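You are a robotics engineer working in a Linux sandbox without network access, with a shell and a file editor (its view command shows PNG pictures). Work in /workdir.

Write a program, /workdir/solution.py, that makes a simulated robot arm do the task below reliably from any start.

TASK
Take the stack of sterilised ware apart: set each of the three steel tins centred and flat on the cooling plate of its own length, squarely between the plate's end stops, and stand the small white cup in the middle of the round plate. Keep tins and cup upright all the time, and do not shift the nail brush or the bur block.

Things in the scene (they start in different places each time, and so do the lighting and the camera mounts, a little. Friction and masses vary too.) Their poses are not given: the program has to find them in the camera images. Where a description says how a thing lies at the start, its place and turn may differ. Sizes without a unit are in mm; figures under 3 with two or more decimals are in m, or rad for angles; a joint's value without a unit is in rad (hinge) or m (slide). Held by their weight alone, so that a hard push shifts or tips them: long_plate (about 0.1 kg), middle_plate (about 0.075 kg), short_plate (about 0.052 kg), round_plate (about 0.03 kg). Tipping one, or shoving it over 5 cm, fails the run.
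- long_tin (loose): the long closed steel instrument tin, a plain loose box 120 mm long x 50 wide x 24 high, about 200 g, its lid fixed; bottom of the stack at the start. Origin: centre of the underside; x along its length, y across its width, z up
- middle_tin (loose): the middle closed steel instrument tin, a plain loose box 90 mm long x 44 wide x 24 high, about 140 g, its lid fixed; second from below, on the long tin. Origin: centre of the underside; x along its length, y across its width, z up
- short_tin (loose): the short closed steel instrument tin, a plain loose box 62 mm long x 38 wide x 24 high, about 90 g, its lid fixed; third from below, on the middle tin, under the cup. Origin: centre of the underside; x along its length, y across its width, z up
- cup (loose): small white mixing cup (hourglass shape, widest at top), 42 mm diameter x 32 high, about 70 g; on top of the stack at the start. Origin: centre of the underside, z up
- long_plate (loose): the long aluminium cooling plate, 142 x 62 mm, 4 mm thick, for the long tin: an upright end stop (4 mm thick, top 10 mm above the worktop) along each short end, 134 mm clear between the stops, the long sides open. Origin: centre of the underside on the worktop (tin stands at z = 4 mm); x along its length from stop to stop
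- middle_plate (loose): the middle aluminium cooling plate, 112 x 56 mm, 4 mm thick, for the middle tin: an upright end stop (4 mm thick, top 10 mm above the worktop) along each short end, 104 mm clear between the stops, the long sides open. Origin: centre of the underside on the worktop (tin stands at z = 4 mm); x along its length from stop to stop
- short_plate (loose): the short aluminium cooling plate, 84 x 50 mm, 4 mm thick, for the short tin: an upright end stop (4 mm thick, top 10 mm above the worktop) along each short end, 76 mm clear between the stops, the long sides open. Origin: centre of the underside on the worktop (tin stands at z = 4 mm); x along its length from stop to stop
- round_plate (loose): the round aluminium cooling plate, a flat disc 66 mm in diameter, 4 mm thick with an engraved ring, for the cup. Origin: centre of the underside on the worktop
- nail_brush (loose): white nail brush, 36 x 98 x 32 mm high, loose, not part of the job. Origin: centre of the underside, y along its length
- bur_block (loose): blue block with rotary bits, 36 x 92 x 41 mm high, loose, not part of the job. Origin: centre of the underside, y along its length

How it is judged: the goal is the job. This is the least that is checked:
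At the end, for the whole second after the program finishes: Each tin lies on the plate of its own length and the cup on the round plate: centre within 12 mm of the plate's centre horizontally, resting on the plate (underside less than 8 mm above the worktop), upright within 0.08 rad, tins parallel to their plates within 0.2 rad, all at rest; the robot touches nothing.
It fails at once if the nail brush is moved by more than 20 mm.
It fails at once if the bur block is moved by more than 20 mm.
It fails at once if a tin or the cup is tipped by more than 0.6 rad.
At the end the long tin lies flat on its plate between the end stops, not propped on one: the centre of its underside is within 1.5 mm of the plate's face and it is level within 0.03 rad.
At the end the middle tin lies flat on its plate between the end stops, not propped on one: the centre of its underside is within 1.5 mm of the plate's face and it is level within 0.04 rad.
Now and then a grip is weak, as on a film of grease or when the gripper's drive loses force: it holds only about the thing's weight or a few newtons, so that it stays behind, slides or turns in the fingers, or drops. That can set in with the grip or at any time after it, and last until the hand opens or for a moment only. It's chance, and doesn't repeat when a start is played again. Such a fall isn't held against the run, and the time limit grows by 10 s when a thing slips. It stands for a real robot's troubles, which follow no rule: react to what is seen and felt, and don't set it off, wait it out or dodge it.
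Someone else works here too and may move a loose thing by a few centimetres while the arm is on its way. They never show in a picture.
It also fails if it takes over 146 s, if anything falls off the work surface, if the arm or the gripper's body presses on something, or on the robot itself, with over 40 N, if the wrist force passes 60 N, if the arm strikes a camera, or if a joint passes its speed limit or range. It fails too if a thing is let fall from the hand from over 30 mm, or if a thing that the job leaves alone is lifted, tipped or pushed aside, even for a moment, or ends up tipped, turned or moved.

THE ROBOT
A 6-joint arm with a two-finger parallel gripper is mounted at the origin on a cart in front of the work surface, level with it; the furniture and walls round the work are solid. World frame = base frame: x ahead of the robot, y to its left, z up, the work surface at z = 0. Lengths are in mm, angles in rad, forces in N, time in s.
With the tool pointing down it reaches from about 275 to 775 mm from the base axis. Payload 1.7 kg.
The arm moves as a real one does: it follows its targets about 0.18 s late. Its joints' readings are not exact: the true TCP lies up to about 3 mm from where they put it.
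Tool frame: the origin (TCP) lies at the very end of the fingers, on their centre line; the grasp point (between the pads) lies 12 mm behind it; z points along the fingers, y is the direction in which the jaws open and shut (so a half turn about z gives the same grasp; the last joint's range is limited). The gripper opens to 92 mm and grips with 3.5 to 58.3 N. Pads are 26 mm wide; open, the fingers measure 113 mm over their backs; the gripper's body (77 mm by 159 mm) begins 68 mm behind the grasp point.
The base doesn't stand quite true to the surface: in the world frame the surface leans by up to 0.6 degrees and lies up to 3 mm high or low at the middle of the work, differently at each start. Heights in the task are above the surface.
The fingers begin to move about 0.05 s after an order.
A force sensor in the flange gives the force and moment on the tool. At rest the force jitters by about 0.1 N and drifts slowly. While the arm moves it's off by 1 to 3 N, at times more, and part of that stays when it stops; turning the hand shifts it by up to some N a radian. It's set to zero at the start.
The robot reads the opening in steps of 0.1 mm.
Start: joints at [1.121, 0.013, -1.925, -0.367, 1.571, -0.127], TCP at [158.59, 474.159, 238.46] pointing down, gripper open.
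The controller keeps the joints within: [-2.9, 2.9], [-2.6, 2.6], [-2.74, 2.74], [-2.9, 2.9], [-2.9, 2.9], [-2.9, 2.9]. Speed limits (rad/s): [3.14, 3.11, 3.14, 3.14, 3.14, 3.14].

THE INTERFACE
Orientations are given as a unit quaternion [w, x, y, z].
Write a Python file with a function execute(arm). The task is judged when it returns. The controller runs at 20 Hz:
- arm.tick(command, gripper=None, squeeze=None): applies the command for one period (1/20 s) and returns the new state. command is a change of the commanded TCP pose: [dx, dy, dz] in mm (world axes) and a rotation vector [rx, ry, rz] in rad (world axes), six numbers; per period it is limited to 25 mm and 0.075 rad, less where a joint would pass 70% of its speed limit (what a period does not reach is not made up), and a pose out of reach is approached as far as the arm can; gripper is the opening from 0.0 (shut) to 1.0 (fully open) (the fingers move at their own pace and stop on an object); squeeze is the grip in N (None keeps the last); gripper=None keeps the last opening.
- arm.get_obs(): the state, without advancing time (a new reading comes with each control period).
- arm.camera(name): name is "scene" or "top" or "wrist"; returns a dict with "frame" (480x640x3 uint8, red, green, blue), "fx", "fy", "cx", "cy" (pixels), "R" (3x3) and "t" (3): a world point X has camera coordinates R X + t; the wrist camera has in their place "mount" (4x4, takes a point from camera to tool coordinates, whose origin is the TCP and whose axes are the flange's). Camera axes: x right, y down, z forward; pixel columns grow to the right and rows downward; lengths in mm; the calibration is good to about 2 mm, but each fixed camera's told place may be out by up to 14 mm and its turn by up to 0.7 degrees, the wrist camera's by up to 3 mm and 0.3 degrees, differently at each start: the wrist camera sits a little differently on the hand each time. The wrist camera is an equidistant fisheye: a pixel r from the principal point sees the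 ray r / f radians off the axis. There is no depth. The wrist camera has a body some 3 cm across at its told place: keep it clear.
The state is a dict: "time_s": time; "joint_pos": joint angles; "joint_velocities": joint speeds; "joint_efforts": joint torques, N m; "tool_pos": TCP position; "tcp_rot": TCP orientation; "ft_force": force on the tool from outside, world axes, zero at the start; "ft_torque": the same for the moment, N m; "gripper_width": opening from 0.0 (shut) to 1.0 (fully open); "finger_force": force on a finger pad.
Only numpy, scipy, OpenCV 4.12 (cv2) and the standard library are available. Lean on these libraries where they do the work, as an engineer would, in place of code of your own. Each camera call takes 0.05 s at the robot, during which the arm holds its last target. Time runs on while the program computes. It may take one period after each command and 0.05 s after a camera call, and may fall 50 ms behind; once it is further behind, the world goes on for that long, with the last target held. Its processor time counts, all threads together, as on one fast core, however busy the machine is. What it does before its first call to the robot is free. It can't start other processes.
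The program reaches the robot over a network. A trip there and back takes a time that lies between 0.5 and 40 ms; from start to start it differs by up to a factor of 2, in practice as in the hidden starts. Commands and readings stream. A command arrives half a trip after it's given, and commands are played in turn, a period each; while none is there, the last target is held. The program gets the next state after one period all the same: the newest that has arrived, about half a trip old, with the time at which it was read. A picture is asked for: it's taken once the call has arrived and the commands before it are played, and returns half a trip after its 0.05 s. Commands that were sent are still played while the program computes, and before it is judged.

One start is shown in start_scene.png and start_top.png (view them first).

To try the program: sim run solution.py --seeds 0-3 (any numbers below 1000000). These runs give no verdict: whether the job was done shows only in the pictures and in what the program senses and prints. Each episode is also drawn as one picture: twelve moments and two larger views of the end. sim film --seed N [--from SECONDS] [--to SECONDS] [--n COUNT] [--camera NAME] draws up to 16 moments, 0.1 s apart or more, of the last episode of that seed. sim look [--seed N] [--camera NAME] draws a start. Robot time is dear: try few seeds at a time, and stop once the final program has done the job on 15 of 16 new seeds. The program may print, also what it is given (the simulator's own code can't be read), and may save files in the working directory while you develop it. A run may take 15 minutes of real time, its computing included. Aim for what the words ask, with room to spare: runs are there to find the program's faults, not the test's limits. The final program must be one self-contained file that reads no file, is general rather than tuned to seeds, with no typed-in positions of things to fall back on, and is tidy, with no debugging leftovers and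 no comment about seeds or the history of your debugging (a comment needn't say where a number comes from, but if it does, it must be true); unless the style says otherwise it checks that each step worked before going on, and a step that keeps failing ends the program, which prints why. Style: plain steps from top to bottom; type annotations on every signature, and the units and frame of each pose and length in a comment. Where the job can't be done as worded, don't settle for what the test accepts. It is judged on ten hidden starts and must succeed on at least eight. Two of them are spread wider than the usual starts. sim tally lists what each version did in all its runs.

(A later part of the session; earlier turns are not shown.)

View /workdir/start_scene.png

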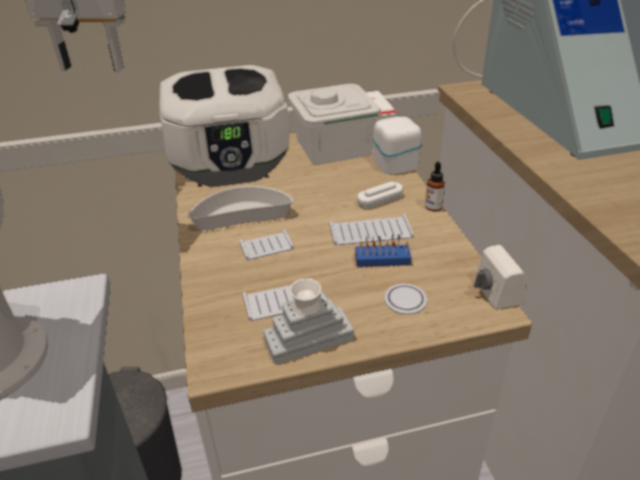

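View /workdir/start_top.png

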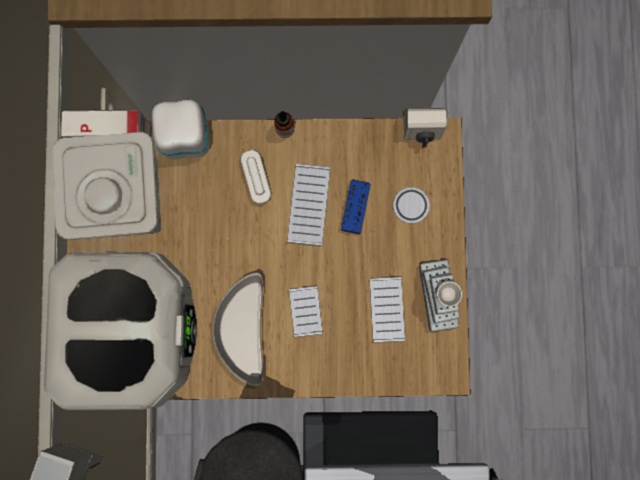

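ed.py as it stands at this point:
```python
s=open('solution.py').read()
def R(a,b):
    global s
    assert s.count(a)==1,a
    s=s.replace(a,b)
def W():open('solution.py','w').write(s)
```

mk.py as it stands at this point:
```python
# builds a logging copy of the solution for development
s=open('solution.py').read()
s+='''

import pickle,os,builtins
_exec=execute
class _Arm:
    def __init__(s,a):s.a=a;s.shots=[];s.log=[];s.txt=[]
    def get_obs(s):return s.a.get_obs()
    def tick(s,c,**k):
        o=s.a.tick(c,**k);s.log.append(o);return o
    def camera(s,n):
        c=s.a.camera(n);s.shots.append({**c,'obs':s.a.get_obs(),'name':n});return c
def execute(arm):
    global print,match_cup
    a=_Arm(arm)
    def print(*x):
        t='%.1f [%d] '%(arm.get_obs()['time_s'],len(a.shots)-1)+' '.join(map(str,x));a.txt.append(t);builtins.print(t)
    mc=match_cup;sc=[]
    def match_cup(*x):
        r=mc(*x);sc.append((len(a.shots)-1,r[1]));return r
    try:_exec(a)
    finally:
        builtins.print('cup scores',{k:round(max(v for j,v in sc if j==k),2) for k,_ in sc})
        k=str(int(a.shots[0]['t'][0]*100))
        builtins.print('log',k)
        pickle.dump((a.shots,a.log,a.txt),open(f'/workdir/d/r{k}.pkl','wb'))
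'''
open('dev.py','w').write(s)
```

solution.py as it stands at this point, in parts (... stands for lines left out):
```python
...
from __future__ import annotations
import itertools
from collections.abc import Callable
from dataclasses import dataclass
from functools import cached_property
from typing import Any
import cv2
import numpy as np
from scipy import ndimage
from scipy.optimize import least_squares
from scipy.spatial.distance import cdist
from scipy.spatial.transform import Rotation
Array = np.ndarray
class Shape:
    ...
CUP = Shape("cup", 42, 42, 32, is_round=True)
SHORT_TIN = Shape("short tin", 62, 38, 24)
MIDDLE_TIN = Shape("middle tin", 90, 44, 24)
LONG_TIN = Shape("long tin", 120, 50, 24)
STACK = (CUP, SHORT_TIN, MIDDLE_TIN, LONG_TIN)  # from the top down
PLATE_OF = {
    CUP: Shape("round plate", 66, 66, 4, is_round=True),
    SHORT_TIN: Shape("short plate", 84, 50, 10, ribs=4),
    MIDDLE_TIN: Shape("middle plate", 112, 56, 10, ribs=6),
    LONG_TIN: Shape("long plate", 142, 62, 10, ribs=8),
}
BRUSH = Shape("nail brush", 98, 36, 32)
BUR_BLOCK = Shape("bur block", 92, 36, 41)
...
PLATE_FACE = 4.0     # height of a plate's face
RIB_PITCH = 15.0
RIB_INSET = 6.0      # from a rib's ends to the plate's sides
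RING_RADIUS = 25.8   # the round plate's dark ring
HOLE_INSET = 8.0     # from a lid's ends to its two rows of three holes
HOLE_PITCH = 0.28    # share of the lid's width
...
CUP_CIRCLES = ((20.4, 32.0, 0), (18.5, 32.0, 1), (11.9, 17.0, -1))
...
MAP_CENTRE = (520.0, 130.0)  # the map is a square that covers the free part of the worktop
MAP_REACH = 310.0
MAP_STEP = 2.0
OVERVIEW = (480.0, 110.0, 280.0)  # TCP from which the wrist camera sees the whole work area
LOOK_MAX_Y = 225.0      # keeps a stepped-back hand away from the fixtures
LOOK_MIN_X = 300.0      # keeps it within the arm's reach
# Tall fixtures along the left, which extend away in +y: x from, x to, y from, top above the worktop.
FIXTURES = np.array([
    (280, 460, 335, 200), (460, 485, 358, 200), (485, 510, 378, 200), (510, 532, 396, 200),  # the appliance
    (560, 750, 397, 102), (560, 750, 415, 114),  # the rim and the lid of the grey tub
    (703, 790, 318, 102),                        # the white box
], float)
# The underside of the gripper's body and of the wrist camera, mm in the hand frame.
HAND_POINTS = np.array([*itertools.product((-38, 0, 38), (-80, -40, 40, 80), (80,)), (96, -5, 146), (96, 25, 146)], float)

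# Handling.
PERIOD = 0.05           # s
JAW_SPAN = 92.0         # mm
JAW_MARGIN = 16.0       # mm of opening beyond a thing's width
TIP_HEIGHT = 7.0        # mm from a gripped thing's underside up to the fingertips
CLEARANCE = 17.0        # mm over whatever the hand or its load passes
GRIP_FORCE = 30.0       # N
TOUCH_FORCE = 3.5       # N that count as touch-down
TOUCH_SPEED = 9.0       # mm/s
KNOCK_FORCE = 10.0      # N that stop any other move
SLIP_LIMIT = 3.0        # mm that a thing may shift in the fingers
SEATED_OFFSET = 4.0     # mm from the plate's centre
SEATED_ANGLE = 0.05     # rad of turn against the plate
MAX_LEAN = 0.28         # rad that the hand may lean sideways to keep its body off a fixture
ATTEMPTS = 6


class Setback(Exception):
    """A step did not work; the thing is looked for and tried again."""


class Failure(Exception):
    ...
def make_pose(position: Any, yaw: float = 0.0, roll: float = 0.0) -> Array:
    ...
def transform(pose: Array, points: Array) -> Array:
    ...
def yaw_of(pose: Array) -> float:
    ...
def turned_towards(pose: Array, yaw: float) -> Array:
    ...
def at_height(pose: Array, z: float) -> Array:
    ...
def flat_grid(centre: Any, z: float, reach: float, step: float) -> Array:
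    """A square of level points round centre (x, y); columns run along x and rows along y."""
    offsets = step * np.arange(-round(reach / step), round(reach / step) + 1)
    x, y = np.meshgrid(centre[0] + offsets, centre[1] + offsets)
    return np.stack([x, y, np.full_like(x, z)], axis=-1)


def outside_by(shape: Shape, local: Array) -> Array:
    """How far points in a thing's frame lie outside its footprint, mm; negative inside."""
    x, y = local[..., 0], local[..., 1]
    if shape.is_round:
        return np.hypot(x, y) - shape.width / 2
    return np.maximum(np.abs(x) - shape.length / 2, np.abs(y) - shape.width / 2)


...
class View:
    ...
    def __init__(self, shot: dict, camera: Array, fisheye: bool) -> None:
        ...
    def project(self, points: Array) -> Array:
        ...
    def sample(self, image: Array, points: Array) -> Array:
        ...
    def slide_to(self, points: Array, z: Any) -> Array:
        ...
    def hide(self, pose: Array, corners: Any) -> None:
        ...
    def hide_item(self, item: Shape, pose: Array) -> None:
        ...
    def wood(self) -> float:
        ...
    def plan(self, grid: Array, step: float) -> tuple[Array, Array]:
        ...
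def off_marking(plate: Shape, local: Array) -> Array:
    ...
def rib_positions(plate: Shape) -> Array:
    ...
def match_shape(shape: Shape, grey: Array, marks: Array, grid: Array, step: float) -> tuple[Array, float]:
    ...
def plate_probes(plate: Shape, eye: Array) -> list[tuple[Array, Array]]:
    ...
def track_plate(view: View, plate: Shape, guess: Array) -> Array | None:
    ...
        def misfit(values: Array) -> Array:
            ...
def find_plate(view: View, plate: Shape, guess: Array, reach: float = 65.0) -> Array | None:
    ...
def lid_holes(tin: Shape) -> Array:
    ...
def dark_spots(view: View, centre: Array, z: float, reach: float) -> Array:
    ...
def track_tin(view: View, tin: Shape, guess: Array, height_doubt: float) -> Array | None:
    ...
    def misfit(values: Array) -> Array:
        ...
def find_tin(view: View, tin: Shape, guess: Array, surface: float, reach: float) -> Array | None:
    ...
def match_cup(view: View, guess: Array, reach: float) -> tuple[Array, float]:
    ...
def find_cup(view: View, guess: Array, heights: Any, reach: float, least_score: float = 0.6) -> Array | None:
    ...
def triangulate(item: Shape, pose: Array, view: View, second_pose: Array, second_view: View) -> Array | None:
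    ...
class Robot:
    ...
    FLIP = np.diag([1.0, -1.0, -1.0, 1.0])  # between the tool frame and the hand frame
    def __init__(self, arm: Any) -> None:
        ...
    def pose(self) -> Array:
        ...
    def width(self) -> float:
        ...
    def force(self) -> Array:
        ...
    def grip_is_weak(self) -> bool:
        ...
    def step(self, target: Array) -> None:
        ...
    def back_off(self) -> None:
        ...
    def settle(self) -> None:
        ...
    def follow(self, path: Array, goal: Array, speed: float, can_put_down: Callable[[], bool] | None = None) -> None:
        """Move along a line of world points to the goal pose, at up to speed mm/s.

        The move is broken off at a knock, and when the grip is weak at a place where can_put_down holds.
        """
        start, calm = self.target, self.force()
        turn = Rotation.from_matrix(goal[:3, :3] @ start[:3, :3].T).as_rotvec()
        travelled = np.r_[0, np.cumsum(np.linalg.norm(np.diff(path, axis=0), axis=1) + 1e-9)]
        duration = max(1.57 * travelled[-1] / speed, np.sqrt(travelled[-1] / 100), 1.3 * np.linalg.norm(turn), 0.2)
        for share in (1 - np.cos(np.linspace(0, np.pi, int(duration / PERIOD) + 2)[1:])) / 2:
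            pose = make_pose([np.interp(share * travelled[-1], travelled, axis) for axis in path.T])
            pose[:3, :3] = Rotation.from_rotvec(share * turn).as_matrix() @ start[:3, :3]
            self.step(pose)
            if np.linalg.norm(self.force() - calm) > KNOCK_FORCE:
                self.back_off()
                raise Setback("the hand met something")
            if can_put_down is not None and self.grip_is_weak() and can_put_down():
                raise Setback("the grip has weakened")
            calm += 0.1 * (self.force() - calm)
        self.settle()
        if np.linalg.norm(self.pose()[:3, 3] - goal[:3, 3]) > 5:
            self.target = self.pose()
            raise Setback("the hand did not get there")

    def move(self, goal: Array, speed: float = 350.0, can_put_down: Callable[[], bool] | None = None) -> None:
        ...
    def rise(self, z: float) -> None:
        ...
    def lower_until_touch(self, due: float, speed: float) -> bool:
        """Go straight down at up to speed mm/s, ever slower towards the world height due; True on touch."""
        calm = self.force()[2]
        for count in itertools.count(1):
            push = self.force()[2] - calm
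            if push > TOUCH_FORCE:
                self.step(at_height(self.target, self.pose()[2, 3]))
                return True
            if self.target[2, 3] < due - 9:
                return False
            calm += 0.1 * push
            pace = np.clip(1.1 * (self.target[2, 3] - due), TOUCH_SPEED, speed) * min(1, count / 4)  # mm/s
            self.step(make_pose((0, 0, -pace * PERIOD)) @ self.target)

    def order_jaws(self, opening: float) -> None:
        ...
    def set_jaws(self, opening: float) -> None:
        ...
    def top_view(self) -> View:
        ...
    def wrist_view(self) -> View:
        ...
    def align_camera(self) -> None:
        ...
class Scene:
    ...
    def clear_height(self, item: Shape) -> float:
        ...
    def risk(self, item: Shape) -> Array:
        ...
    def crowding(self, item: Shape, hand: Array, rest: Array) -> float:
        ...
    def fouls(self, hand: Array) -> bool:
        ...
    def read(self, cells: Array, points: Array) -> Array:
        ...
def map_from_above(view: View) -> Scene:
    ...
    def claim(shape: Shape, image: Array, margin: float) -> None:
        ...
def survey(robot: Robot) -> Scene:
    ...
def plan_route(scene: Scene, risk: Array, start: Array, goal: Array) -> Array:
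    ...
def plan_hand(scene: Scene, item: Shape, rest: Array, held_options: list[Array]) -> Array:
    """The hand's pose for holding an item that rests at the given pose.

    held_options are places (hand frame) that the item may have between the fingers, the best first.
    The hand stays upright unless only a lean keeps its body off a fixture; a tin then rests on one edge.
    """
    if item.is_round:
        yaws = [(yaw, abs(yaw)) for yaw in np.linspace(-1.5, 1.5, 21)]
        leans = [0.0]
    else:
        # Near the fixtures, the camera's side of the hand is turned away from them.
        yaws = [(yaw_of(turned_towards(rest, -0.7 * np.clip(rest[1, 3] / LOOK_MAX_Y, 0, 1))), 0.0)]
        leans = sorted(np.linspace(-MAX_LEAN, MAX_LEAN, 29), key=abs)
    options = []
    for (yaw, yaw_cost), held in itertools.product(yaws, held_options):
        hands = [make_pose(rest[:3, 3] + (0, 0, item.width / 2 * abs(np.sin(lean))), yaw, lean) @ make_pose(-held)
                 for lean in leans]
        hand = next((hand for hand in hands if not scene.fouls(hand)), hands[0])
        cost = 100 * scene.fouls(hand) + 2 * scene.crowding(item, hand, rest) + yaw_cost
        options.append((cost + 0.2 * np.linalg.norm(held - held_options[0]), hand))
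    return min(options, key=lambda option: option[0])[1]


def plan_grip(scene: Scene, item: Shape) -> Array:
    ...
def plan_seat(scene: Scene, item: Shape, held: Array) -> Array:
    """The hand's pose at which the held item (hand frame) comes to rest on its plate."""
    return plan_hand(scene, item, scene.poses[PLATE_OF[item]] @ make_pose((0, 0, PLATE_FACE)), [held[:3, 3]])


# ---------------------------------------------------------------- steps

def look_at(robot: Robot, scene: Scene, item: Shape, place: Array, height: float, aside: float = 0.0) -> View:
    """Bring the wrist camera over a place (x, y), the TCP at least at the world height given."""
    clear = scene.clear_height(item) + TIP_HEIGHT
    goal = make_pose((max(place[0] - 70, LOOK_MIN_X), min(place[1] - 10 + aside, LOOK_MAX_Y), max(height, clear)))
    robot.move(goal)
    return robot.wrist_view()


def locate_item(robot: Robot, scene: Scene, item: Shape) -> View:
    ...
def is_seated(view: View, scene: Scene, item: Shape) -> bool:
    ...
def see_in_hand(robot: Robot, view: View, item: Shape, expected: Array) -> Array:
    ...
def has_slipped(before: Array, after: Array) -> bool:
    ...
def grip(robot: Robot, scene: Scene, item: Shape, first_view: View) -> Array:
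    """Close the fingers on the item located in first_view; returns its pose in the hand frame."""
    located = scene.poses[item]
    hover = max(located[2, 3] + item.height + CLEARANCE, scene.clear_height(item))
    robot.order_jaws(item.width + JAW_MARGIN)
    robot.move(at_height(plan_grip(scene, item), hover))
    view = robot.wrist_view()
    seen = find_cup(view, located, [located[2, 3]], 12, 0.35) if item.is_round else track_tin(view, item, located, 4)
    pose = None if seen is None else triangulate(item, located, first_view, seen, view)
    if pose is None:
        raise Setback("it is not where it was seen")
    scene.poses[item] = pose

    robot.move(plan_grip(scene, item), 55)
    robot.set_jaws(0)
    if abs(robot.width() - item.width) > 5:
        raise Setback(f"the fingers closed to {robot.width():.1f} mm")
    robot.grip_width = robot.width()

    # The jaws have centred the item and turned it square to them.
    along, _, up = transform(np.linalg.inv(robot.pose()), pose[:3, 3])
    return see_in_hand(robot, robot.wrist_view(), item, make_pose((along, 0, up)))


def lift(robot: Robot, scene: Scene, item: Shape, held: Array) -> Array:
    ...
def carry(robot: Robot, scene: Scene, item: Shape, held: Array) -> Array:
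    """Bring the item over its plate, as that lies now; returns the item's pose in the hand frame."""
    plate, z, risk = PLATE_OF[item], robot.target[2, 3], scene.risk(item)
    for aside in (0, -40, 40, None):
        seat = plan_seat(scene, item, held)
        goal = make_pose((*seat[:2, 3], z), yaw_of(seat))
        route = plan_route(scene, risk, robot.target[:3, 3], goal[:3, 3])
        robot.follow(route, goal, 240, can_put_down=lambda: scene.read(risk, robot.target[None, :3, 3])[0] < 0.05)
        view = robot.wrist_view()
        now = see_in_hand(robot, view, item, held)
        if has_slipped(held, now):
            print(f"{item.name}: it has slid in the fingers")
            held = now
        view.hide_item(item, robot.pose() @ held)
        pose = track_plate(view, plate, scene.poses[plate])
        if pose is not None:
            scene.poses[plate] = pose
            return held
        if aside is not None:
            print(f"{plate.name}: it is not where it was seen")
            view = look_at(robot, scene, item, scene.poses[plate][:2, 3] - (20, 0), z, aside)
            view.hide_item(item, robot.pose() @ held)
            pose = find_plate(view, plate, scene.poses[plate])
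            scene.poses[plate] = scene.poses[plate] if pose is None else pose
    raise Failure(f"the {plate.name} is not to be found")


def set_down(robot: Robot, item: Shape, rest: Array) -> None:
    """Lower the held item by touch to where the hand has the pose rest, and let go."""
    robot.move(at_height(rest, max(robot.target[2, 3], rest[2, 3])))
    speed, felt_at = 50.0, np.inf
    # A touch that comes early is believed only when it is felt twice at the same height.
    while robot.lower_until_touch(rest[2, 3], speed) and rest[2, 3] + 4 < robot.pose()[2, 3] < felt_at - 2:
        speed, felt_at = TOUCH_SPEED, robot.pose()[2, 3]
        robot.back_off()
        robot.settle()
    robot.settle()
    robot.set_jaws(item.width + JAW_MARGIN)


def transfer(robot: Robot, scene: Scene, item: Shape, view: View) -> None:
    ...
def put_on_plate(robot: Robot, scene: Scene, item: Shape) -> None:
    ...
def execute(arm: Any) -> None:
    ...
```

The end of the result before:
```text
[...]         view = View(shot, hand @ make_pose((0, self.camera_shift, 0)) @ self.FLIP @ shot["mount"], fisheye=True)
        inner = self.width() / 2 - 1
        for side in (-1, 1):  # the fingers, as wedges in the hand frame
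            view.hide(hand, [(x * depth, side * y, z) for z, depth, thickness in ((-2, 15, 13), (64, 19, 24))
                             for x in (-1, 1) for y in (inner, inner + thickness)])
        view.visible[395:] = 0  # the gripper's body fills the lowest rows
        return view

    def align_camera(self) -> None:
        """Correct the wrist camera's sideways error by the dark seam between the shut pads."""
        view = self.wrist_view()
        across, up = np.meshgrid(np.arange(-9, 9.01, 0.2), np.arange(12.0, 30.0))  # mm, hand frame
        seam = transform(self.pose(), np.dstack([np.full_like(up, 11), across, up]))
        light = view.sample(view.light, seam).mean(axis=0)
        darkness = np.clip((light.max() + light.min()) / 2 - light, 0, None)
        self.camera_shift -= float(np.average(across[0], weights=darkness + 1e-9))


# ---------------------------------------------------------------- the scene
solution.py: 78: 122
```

```bash
cd /workdir; python3 - <<'E'
from ed import *
R("(80,)), (96, -5, 146), (96, 25, 146)], float)","(80,)),\n                        (96, -5, 146), (96, 25, 146)], float)")
R('''roll: float = 0.0) -> Array:
''','''roll: float = 0.0) -> Array:
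    """A pose at a position (mm), turned by yaw about z and then by roll about its own x (rad)."""
''')
R('''    def pose(self) -> Array:
''','''    def pose(self) -> Array:
        """The measured pose of the hand frame in the world."""
''')
R('''    def width(self) -> float:
''','''    def width(self) -> float:
        """The jaws' opening, mm."""
''')
R('''    def force(self) -> Array:
''','''    def force(self) -> Array:
        """The force on the tool, N, world axes."""
''')
R('''    def rise(self, z: float) -> None:
''','''    def rise(self, z: float) -> None:
        """Go straight up, if need be, until the TCP is at the world height z (mm)."""
''')
R('''def rib_positions(plate: Shape) -> Array:
''','''def rib_positions(plate: Shape) -> Array:
    """The x of each rib, mm in the plate's frame."""
''')
R('''    def hide_item(self, item: Shape, pose: Array) -> None:
''','''    def hide_item(self, item: Shape, pose: Array) -> None:
        """Mark the picture as covered by an item at a world pose."""
''')
R('''after: Array) -> bool:
''','''after: Array) -> bool:
    """Whether two poses of a held item (hand frame) differ by more than the camera's doubt."""
''')
W()
E
python3 -c "
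import solution as S,numpy as np
sc=S.Scene({},0,None,None)
for y in (310,320,330,340,350):
  print(y,[round(float(np.arcsin(S.plan_hand(sc,t,S.make_pose((600,y,z),.1),[np.array([0,0,-7.])])[2,1]/np.cos(0))),2) for t,z in ((S.SHORT_TIN,4),(S.LONG_TIN,4),(S.LONG_TIN,0))])"
sim run solution.py --seeds 1000-1007 > f1.txt; cat f1.txt
```

```text
310 [0.0, 0.0, 0.0]
320 [0.08, 0.08, 0.08]
330 [0.12, 0.12, 0.16]
340 [0.12, 0.12, 0.16]
350 [0.2, 0.2, 0.2]
seed 1000: ran (72.82 s, 4.09 s of it while the program computed)
  peaks (forces smoothed over 0.04 s; joint_speed as a share of its limit): {'wrist_N': 7.76, 'joint_speed': 0.48}; upsets: ['round_plate was moved 30 mm at 4.4 s']
  printed:
    cup: 1.7 mm and 0.000 rad from its seat
    short tin: 2.1 mm and 0.006 rad from its seat
    middle tin: 1.5 mm and 0.008 rad from its seat
    long tin: 2.2 mm and 0.007 rad from its seat
    middle tin: 1.5 mm and 0.008 rad from its seat
    short tin: 2.0 mm and 0.004 rad from its seat
    cup: 2.0 mm and 0.000 rad from its seat
    All four things are on their plates.
seed 1001: ran (74.83 s, 4.33 s of it while the program computed)
  peaks (forces smoothed over 0.04 s; joint_speed as a share of its limit): {'wrist_N': 6.65, 'joint_speed': 0.31}; upsets: ['round_plate was moved 31 mm at 12.8 s']
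  printed:
    round plate: it is not where it was seen
    cup: 1.6 mm and 0.000 rad from its seat
    short tin: 0.6 mm and 0.003 rad from its seat
    middle tin: 1.4 mm and 0.007 rad from its seat
    long tin: 0.8 mm and 0.003 rad from its seat
    middle tin: 1.4 mm and 0.007 rad from its seat
    short tin: 0.6 mm and 0.003 rad from its seat
    cup: 1.9 mm and 0.000 rad from its seat
    All four things are on their plates.
seed 1002: ran (38.79 s, 4.23 s of it while the program computed)
  peaks (forces smoothed over 0.04 s; joint_speed as a share of its limit): {'wrist_N': 52.66, 'joint_speed': 0.25}
  printed:
    cup: the hand met something
    cup: 4.8 mm and 0.000 rad from its seat
    cup: the hand met something
    cup: the hand met something
    cup: 4.8 mm and 0.000 rad from its seat
    cup: the hand met something
    cup: the hand met something
    cup: 4.8 mm and 0.000 rad from its seat
    Stopped: the cup could not be set on its plate: the hand met something.
seed 1003: ran (29.3 s, 5.85 s of it while the program computed)
  peaks (forces smoothed over 0.04 s; joint_speed as a share of its limit): {'wrist_N': 28.4, 'joint_speed': 0.3}; upsets: ['round_plate was moved 34 mm at 9.0 s']
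  printed:
    round plate: it is not where it was seen
    cup: the hand met something
    Stopped: the cup is not to be seen standing upright.
seed 1004: ran (74.16 s, 4.13 s of it while the program computed)
  peaks (forces smoothed over 0.04 s; joint_speed as a share of its limit): {'wrist_N': 7.73, 'joint_speed': 0.43}; upsets: ['round_plate was moved 32 mm at 6.8 s']
  printed:
    cup: 1.1 mm and 0.000 rad from its seat
    short tin: 1.8 mm and 0.009 rad from its seat
    middle tin: 1.1 mm and 0.004 rad from its seat
    long tin: 1.3 mm and 0.002 rad from its seat
    middle tin: 1.0 mm and 0.005 rad from its seat
    short tin: 1.8 mm and 0.008 rad from its seat
    cup: 0.9 mm and 0.000 rad from its seat
    All four things are on their plates.
seed 1005: ran (72.57 s, 4.31 s of it while the program computed)
  peaks (forces smoothed over 0.04 s; joint_speed as a share of its limit): {'wrist_N': 6.7, 'joint_speed': 0.25}
  printed:
    cup: 0.6 mm and 0.000 rad from its seat
    short tin: 1.0 mm and 0.004 rad from its seat
    middle tin: it has slid in the fingers
    middle tin: 2.1 mm and 0.002 rad from its seat
    long tin: 1.6 mm and 0.001 rad from its seat
    middle tin: 2.1 mm and 0.002 rad from its seat
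    short tin: 1.0 mm and 0.005 rad from its seat
    cup: 1.3 mm and 0.000 rad from its seat
    All four things are on their plates.
seed 1006: ran (74.11 s, 4.28 s of it while the program computed)
  peaks (forces smoothed over 0.04 s; joint_speed as a share of its limit): {'wrist_N': 6.78, 'joint_speed': 0.27}; upsets: ['round_plate was moved 27 mm at 8.1 s']
  printed:
    round plate: it is not where it was seen
    cup: 1.9 mm and 0.000 rad from its seat
    short tin: 1.6 mm and 0.001 rad from its seat
    middle tin: 1.8 mm and 0.002 rad from its seat
    long tin: 1.3 mm and 0.003 rad from its seat
    middle tin: 1.7 mm and 0.002 rad from its seat
    short tin: 1.6 mm and 0.000 rad from its seat
    cup: 1.7 mm and 0.000 rad from its seat
    All four things are on their plates.
seed 1007: ran (83.5 s, 4.55 s of it while the program computed)
  peaks (forces smoothed over 0.04 s; joint_speed as a share of its limit): {'wrist_N': 8.37, 'joint_speed': 0.25}; upsets: ['round_plate was moved 19 mm at 6.9 s']
  printed:
    cup: the grip has weakened
    round plate: it is not where it was seen
    cup: 2.0 mm and 0.000 rad from its seat
    short tin: 1.7 mm and 0.001 rad from its seat
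    middle tin: 1.4 mm and 0.002 rad from its seat
    long tin: 1.3 mm and 0.002 rad from its seat
    middle tin: 1.3 mm and 0.002 rad from its seat
    short tin: 1.7 mm and 0.000 rad from its seat
    cup: 1.8 mm and 0.000 rad from its seat
    All four things are on their plates.
seed 1000 drawn, picture: /workdir/pics/film_42_1000.png
seed 1001 drawn, picture: /workdir/pics/film_42_1001.png
seed 1002 drawn, picture: /workdir/pics/film_42_1002.png
seed 1003 drawn, picture: /workdir/pics/film_42_1003.png
seed 1004 drawn, picture: /workdir/pics/film_42_1004.png
seed 1005 drawn, picture: /workdir/pics/film_42_1005.png
seed 1006 drawn, picture: /workdir/pics/film_42_1006.png
seed 1007 drawn, picture: /workdir/pics/film_42_1007.png
8 run
```

View /workdir/pics/film_42_1002.png

View /workdir/pics/film_42_1003.png

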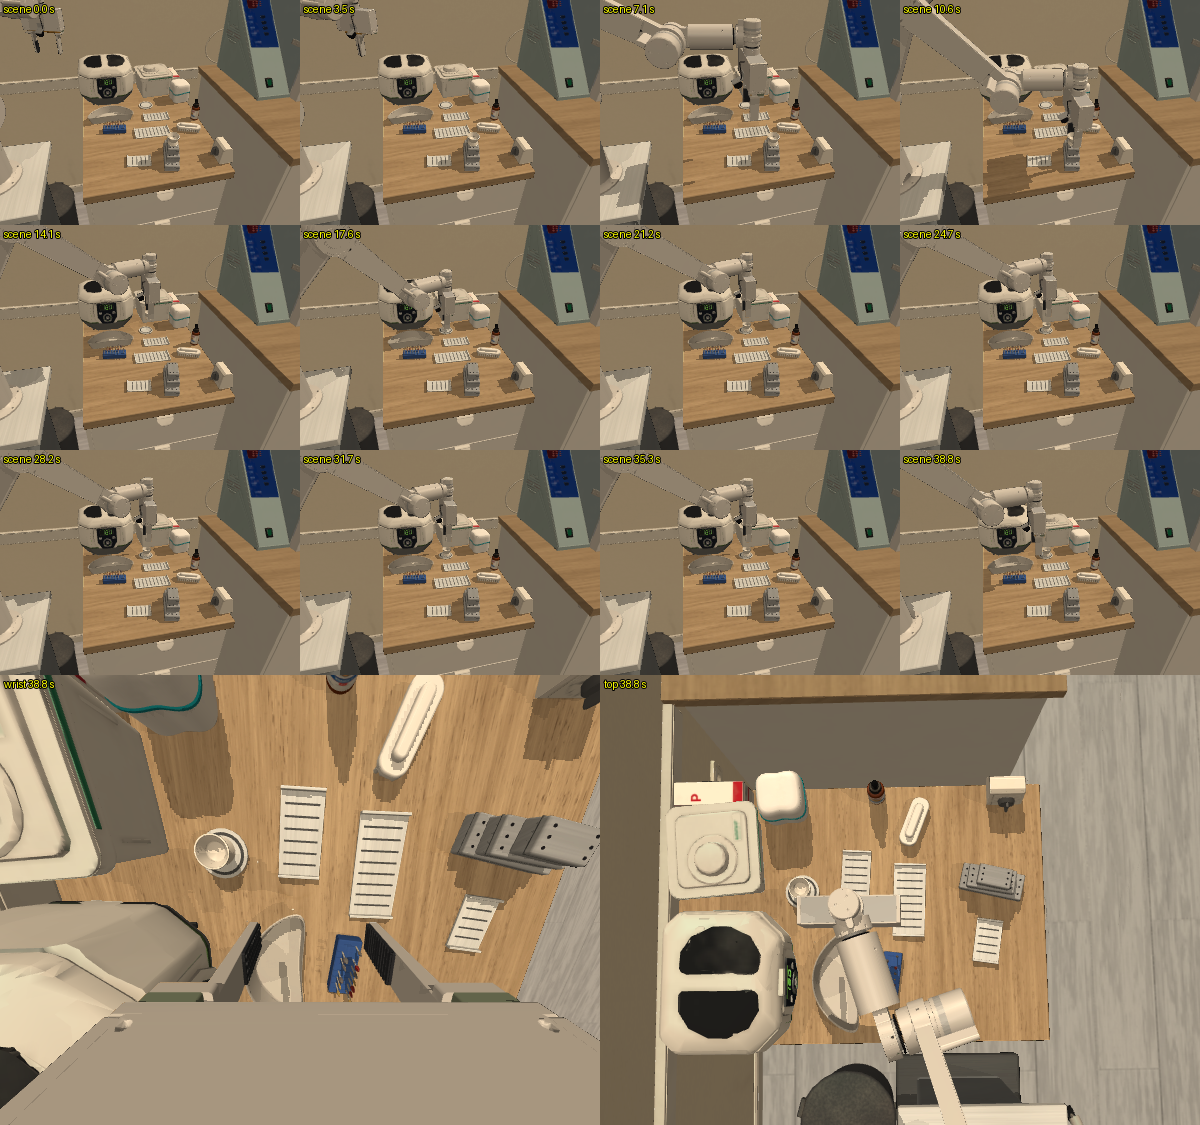

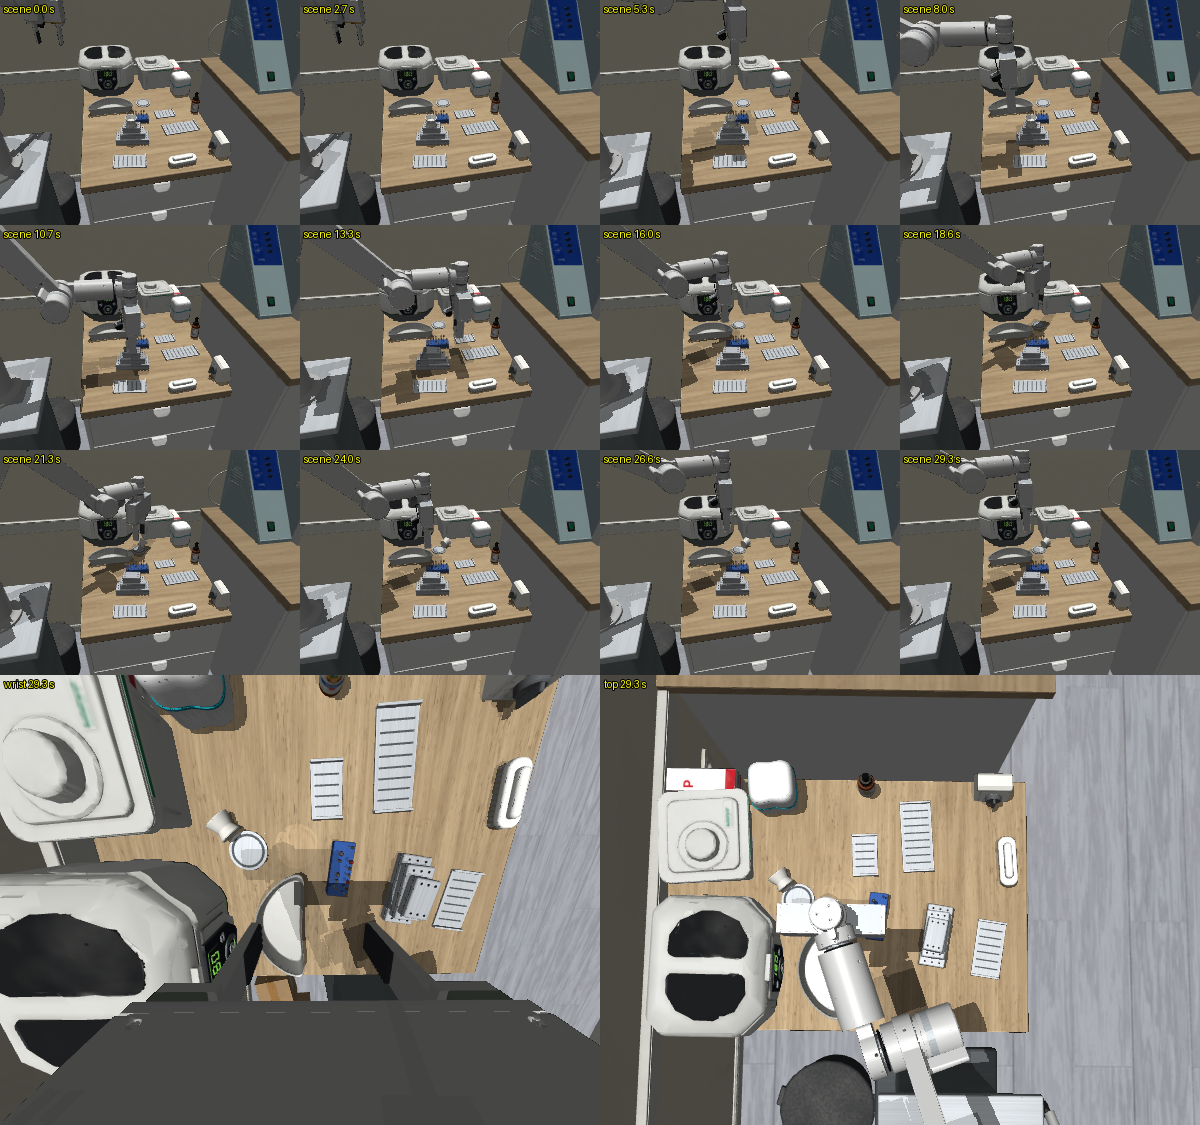

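```bash
cd /workdir; python3 - <<'E'
s=open('solution.py').read()
s+='''
KNOCK_FORCE=30
def execute(arm):
    r=Robot(arm);r.order_jaws(0);r.move(make_pose(OVERVIEW));r.move(make_pose((600,240,120)))
    def probe(x,y,z,yaw,d,n):
        a=make_pose((x,y,z),yaw);r.move(a,200)
        f=r.force();m=r.state['ft_torque'];t=False
        for k in range(n):
            r.step(make_pose((*d,0))@r.target)
            if np.linalg.norm(r.force()-f)>4:t=True;break
        p=r.pose()[:3,3].round(1);r.step(r.target)
        print(x,y,z,yaw,d,t,p,(r.force()-f).round(1),(r.state['ft_torque']-m).round(2))
        r.back_off();r.move(a,200)
    for a in [(590,310,50,0,(-1,0),80),(585,310,18,0,(-1,0),70),(580,290,50,0,(-1,0),90),(570,270,50,0,(-1,0),100),(570,290,98,0,(-1,0),90),
              (500,240,98,0,(0,1),70),(490,235,50,0,(0,1),70),(440,230,50,0,(0,1),60),(560,270,50,-1.57,(0,1),90),(530,270,50,-1.57,(0,1),90)]:
        probe(*a)
'''
open('p3.py','w').write(s)
E
sim run p3.py --seeds 0; python3 mk.py; sed -i 's/^ATTEMPTS = 6/ATTEMPTS = 1/' dev.py; sim run dev.py --seeds 1002
```

```text
seed 0: ran (59.61 s)
  peaks (forces smoothed over 0.04 s; joint_speed as a share of its limit): {'wrist_N': 24.96, 'joint_speed': 0.37}
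  printed:
    590 310 50 0 (-1, 0) True [530.9 310.1  50.7] [12.5 -1.  -0.5] [-0.1  -1.27 -0.61]
    585 310 18 0 (-1, 0) True [531.1 310.   18.8] [18.   2.  -4.4] [-0.12 -1.77 -0.86]
    580 290 50 0 (-1, 0) True [530.2 290.   50.8] [16.8  1.2 -3.7] [-0.18 -1.7  -1.11]
    570 270 50 0 (-1, 0) True [508.  270.1  50.7] [ 1.5 -2.8 -0. ] [-0.23 -0.08 -0.01]
    570 290 98 0 (-1, 0) False [483.7 290.2  98.5] [0.2 0.4 1.2] [ 0.01 -0.01 -0.02]
    500 240 98 0 (0, 1) False [500.1 306.7  98.5] [-0.3 -1.1  0.4] [-0.03  0.02 -0.02]
    490 235 50 0 (0, 1) True [490.2 269.4  50.5] [ -2.1 -14.6   2.6] [-1.16  0.29  0.31]
    440 230 50 0 (0, 1) True [440.3 269.8  50.4] [ -4.2 -18.5   4. ] [-1.48  0.29  0.  ]
    560 270 50 -1.57 (0, 1) True [560.4 326.6  50.3] [ -3.4 -14.9   2.6] [-1.38  0.54  1.14]
    530 270 50 -1.57 (0, 1) True [530.3 325.8  50.3] [ -3.1 -15.2   2.8] [-1.39  0.41  0.76]
seed 0 drawn, picture: /workdir/pics/film_43_0.png
1 run
seed 1002: ran (21.38 s, 3.58 s of it while the program computed)
  peaks (forces smoothed over 0.04 s; joint_speed as a share of its limit): {'wrist_N': 25.0, 'joint_speed': 0.25}
  printed:
    20.1 [7] cup: the hand met something
    20.1 [7] Stopped: the cup could not be set on its plate: the hand met something.
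    cup scores {3: 0.94, 4: 0.84, 5: 0.59, 6: 0.6, 7: 0.52}
    log 14249
seed 1002 drawn, picture: /workdir/pics/film_44_1002.png
1 run
```

```bash
cd /workdir; python3 - <<'E'
from ed import *
import ed
def between(a,b,new):
    i=ed.s.index(a);j=ed.s.index(b,i);ed.s=ed.s[:i]+new+ed.s[j:]
between("FIXTURES = np.array","# Handling.",'''FIXTURES = np.array([
    (270, 512, 345, 200), (270, 532, 396, 200),  # the big appliance
    (555, 750, 397, 102), (555, 750, 415, 114),  # the rim and the lid of the grey tub
    (703, 790, 318, 102),                        # the white box
], float)
ABOVE_FIXTURES = 125.0  # TCP height above the worktop at which the hand's body passes over them all
# Points on the undersides of the gripper's rail, its motor and the wrist camera, mm in the hand frame.
HAND_POINTS = np.array([*itertools.product((-24, 0, 24), range(-80, 81, 8), (80,)),
                        *((39 * np.cos(a), 39 * np.sin(a), 130) for a in np.linspace(0, 2 * np.pi, 24)),
                        (96, -5, 146), (96, 25, 146)])

''')
R('''def outside_by(''','''def poses_along(start: Array, path: Array, goal: Array, shares: Array) -> list[Array]:
    """Poses at shares (0..1) of a line of world points, turning evenly from the start's to the goal's."""
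    turn = Rotation.from_matrix(goal[:3, :3] @ start[:3, :3].T).as_rotvec()
    travelled = np.r_[0, np.cumsum(np.linalg.norm(np.diff(path, axis=0), axis=1) + 1e-9)]
    poses = np.tile(np.eye(4), (len(shares), 1, 1))
    poses[:, :3, :3] = Rotation.from_rotvec(np.outer(shares, turn)).as_matrix() @ start[:3, :3]
    poses[:, :3, 3] = np.column_stack([np.interp(shares * travelled[-1], travelled, axis) for axis in path.T])
    return list(poses)


def outside_by(''')
between("        start, calm = self.target","            self.step(pose)",'''        calm = self.force()
        turn = Rotation.from_matrix(goal[:3, :3] @ self.target[:3, :3].T).magnitude()
        length = np.linalg.norm(np.diff(path, axis=0), axis=1).sum()
        duration = max(1.57 * length / speed, np.sqrt(length / 100), 1.3 * turn, 0.2)
        shares = (1 - np.cos(np.linspace(0, np.pi, int(duration / PERIOD) + 2)[1:])) / 2
        for pose in poses_along(self.target, path, goal, shares):
''')
between("    def fouls","    def read",'''    def fouling(self, hand: Array) -> float:
        """How deep, mm, the hand's body or camera would be inside a fixture at this pose; 0 if clear."""
        x, y, z = transform(hand, HAND_POINTS).T[..., None]
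        x_from, x_to, y_from, top = FIXTURES.T
        return float(np.min([x - x_from, x_to - x, y - y_from, self.surface + top - z], axis=0).max(initial=0))

''')
R('''        hand = next((hand for hand in hands if not scene.fouls(hand)), hands[0])
        cost = 100 * scene.fouls(hand) + 2''','''        hand = next((hand for hand in hands if scene.fouling(hand) == 0), None)
        if hand is None:
            hand = min(hands, key=scene.fouling)
        cost = 20 * scene.fouling(hand) + 2''')
R("np.linspace(-1.5, 1.5, 21)]","np.linspace(-1.6, 1.6, 33)]")
R('''def look_at(''','''def travel(robot: Robot, scene: Scene, goal: Array, path: Array | None = None, speed: float = 350.0,
           can_put_down: Callable[[], bool] | None = None) -> None:
    """Move the hand to a pose, straight or along a line of world points; over the fixtures if they are in the way."""
    path = np.array([robot.target[:3, 3], goal[:3, 3]]) if path is None else path.copy()
    if not any(scene.fouling(pose) for pose in poses_along(robot.target, path, goal, np.linspace(0, 1, 25))):
        robot.follow(path, goal, speed, can_put_down)
        return
    z = max(scene.surface + ABOVE_FIXTURES, path[:, 2].max())
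    path[:, 2] = z
    robot.rise(z)
    robot.follow(path, at_height(goal, z), speed, can_put_down)
    robot.move(goal, 80)


def look_at(''')
R("    robot.move(goal)\n    return robot.wrist_view()","    travel(robot, scene, goal)\n    return robot.wrist_view()")
R("    robot.move(at_height(plan_grip(scene, item), hover))","    travel(robot, scene, at_height(plan_grip(scene, item), hover))")
R("        robot.follow(route, goal, 240, can_put_down=lambda: scene.read(risk, robot.target[None, :3, 3])[0] < 0.05)","        travel(robot, scene, goal, route, 240, lambda: scene.read(risk, robot.target[None, :3, 3])[0] < 0.05)")
R('''        robot.back_off()
        robot.settle()
    robot.settle()
''','''        robot.back_off()
        robot.settle()
    robot.settle()
    if robot.pose()[2, 3] > rest[2, 3] + MAX_SAG:
        robot.back_off()
        raise Failure(f"something is in the way of setting the {item.name} down")
''')
R("SEATED_OFFSET = 4.0 ","MAX_SAG = 26.0          # mm that it can slide down and still be held\nSEATED_OFFSET = 4.0 ")
W()
E
awk 'length>120{print FILENAME": "FNR": "length}' solution.py; python3 mk.py; sim run dev.py --seeds 1002,1003,152,103,297 | grep -v drawn
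```

```text
seed 1002: ran (79.01 s, 4.47 s of it while the program computed)
  peaks (forces smoothed over 0.04 s; joint_speed as a share of its limit): {'wrist_N': 6.44, 'joint_speed': 0.49}
  printed:
    24.8 [8] cup: 2.2 mm and 0.000 rad from its seat
    40.4 [14] short tin: 0.6 mm and 0.005 rad from its seat
    55.4 [20] middle tin: 1.0 mm and 0.000 rad from its seat
    71.6 [26] long tin: 1.1 mm and 0.001 rad from its seat
    73.1 [27] middle tin: 1.0 mm and 0.000 rad from its seat
    75.3 [28] short tin: 0.6 mm and 0.005 rad from its seat
    77.6 [29] cup: 1.9 mm and 0.000 rad from its seat
    77.6 [29] All four things are on their plates.
    cup scores {3: 0.93, 4: 0.84, 5: 0.58, 6: 0.59, 7: 0.67, 8: 0.85, 29: 0.84}
    log 14249
seed 1003: ran (25.94 s, 3.83 s of it while the program computed)
  peaks (forces smoothed over 0.04 s; joint_speed as a share of its limit): {'wrist_N': 22.95, 'joint_speed': 0.25}; upsets: ['round_plate was moved 34 mm at 8.9 s']
  printed:
    14.8 [7] round plate: it is not where it was seen
    24.6 [9] Stopped: something is in the way of setting the cup down.
    cup scores {3: 0.87, 4: 0.73, 5: 0.59, 6: 0.61, 7: 0.59, 9: 0.6}
    log 12422
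seed 152: ran (21.87 s, 3.62 s of it while the program computed)
  peaks (forces smoothed over 0.04 s; joint_speed as a share of its limit): {'wrist_N': 28.23, 'joint_speed': 0.38}; upsets: ['round_plate was moved 19 mm at 14.3 s']
  printed:
    20.6 [7] Stopped: something is in the way of setting the cup down.
    cup scores {3: 0.8, 4: 0.86, 5: 0.71, 6: 0.72, 7: 0.73}
    log 11948
seed 103: ran (91.94 s, 4.42 s of it while the program computed)
  peaks (forces smoothed over 0.04 s; joint_speed as a share of its limit): {'wrist_N': 9.47, 'joint_speed': 0.38}; upsets: ['round_plate was moved 18 mm at 12.8 s']
  printed:
    14.6 [7] round plate: it is not where it was seen
    29.5 [10] cup: 2.2 mm and 0.000 rad from its seat
    44.3 [16] short tin: 1.4 mm and 0.005 rad from its seat
    52.1 [19] middle tin: the grip has weakened
    68.5 [25] middle tin: 1.1 mm and 0.003 rad from its seat
    84.0 [31] long tin: 1.3 mm and 0.002 rad from its seat
    86.0 [32] middle tin: 1.1 mm and 0.004 rad from its seat
    88.3 [33] short tin: 1.3 mm and 0.004 rad from its seat
    90.6 [34] cup: 2.1 mm and 0.000 rad from its seat
    90.6 [34] All four things are on their plates.
    cup scores {3: 0.92, 4: 0.81, 5: 0.73, 6: 0.73, 7: 0.74, 9: 0.75, 10: 0.85, 34: 0.84}
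    log 13872
seed 297: ran (84.91 s, 4.53 s of it while the program computed)
  peaks (forces smoothed over 0.04 s; joint_speed as a share of its limit): {'wrist_N': 8.44, 'joint_speed': 0.43}
  printed:
    20.8 [8] cup: 0.7 mm and 0.000 rad from its seat
    36.4 [14] short tin: 2.1 mm and 0.001 rad from its seat
    43.9 [17] middle tin: the grip has weakened
    61.5 [23] middle tin: 1.3 mm and 0.001 rad from its seat
    77.6 [29] long tin: 1.5 mm and 0.000 rad from its seat
    79.9 [30] middle tin: 1.3 mm and 0.000 rad from its seat
    81.7 [31] short tin: 2.1 mm and 0.001 rad from its seat
    83.5 [32] cup: 0.5 mm and 0.000 rad from its seat
    83.5 [32] All four things are on their plates.
    cup scores {3: 0.93, 4: 0.75, 5: 0.52, 6: 0.53, 7: 0.53, 8: 0.9, 32: 0.89}
    log 14303
5 run
```

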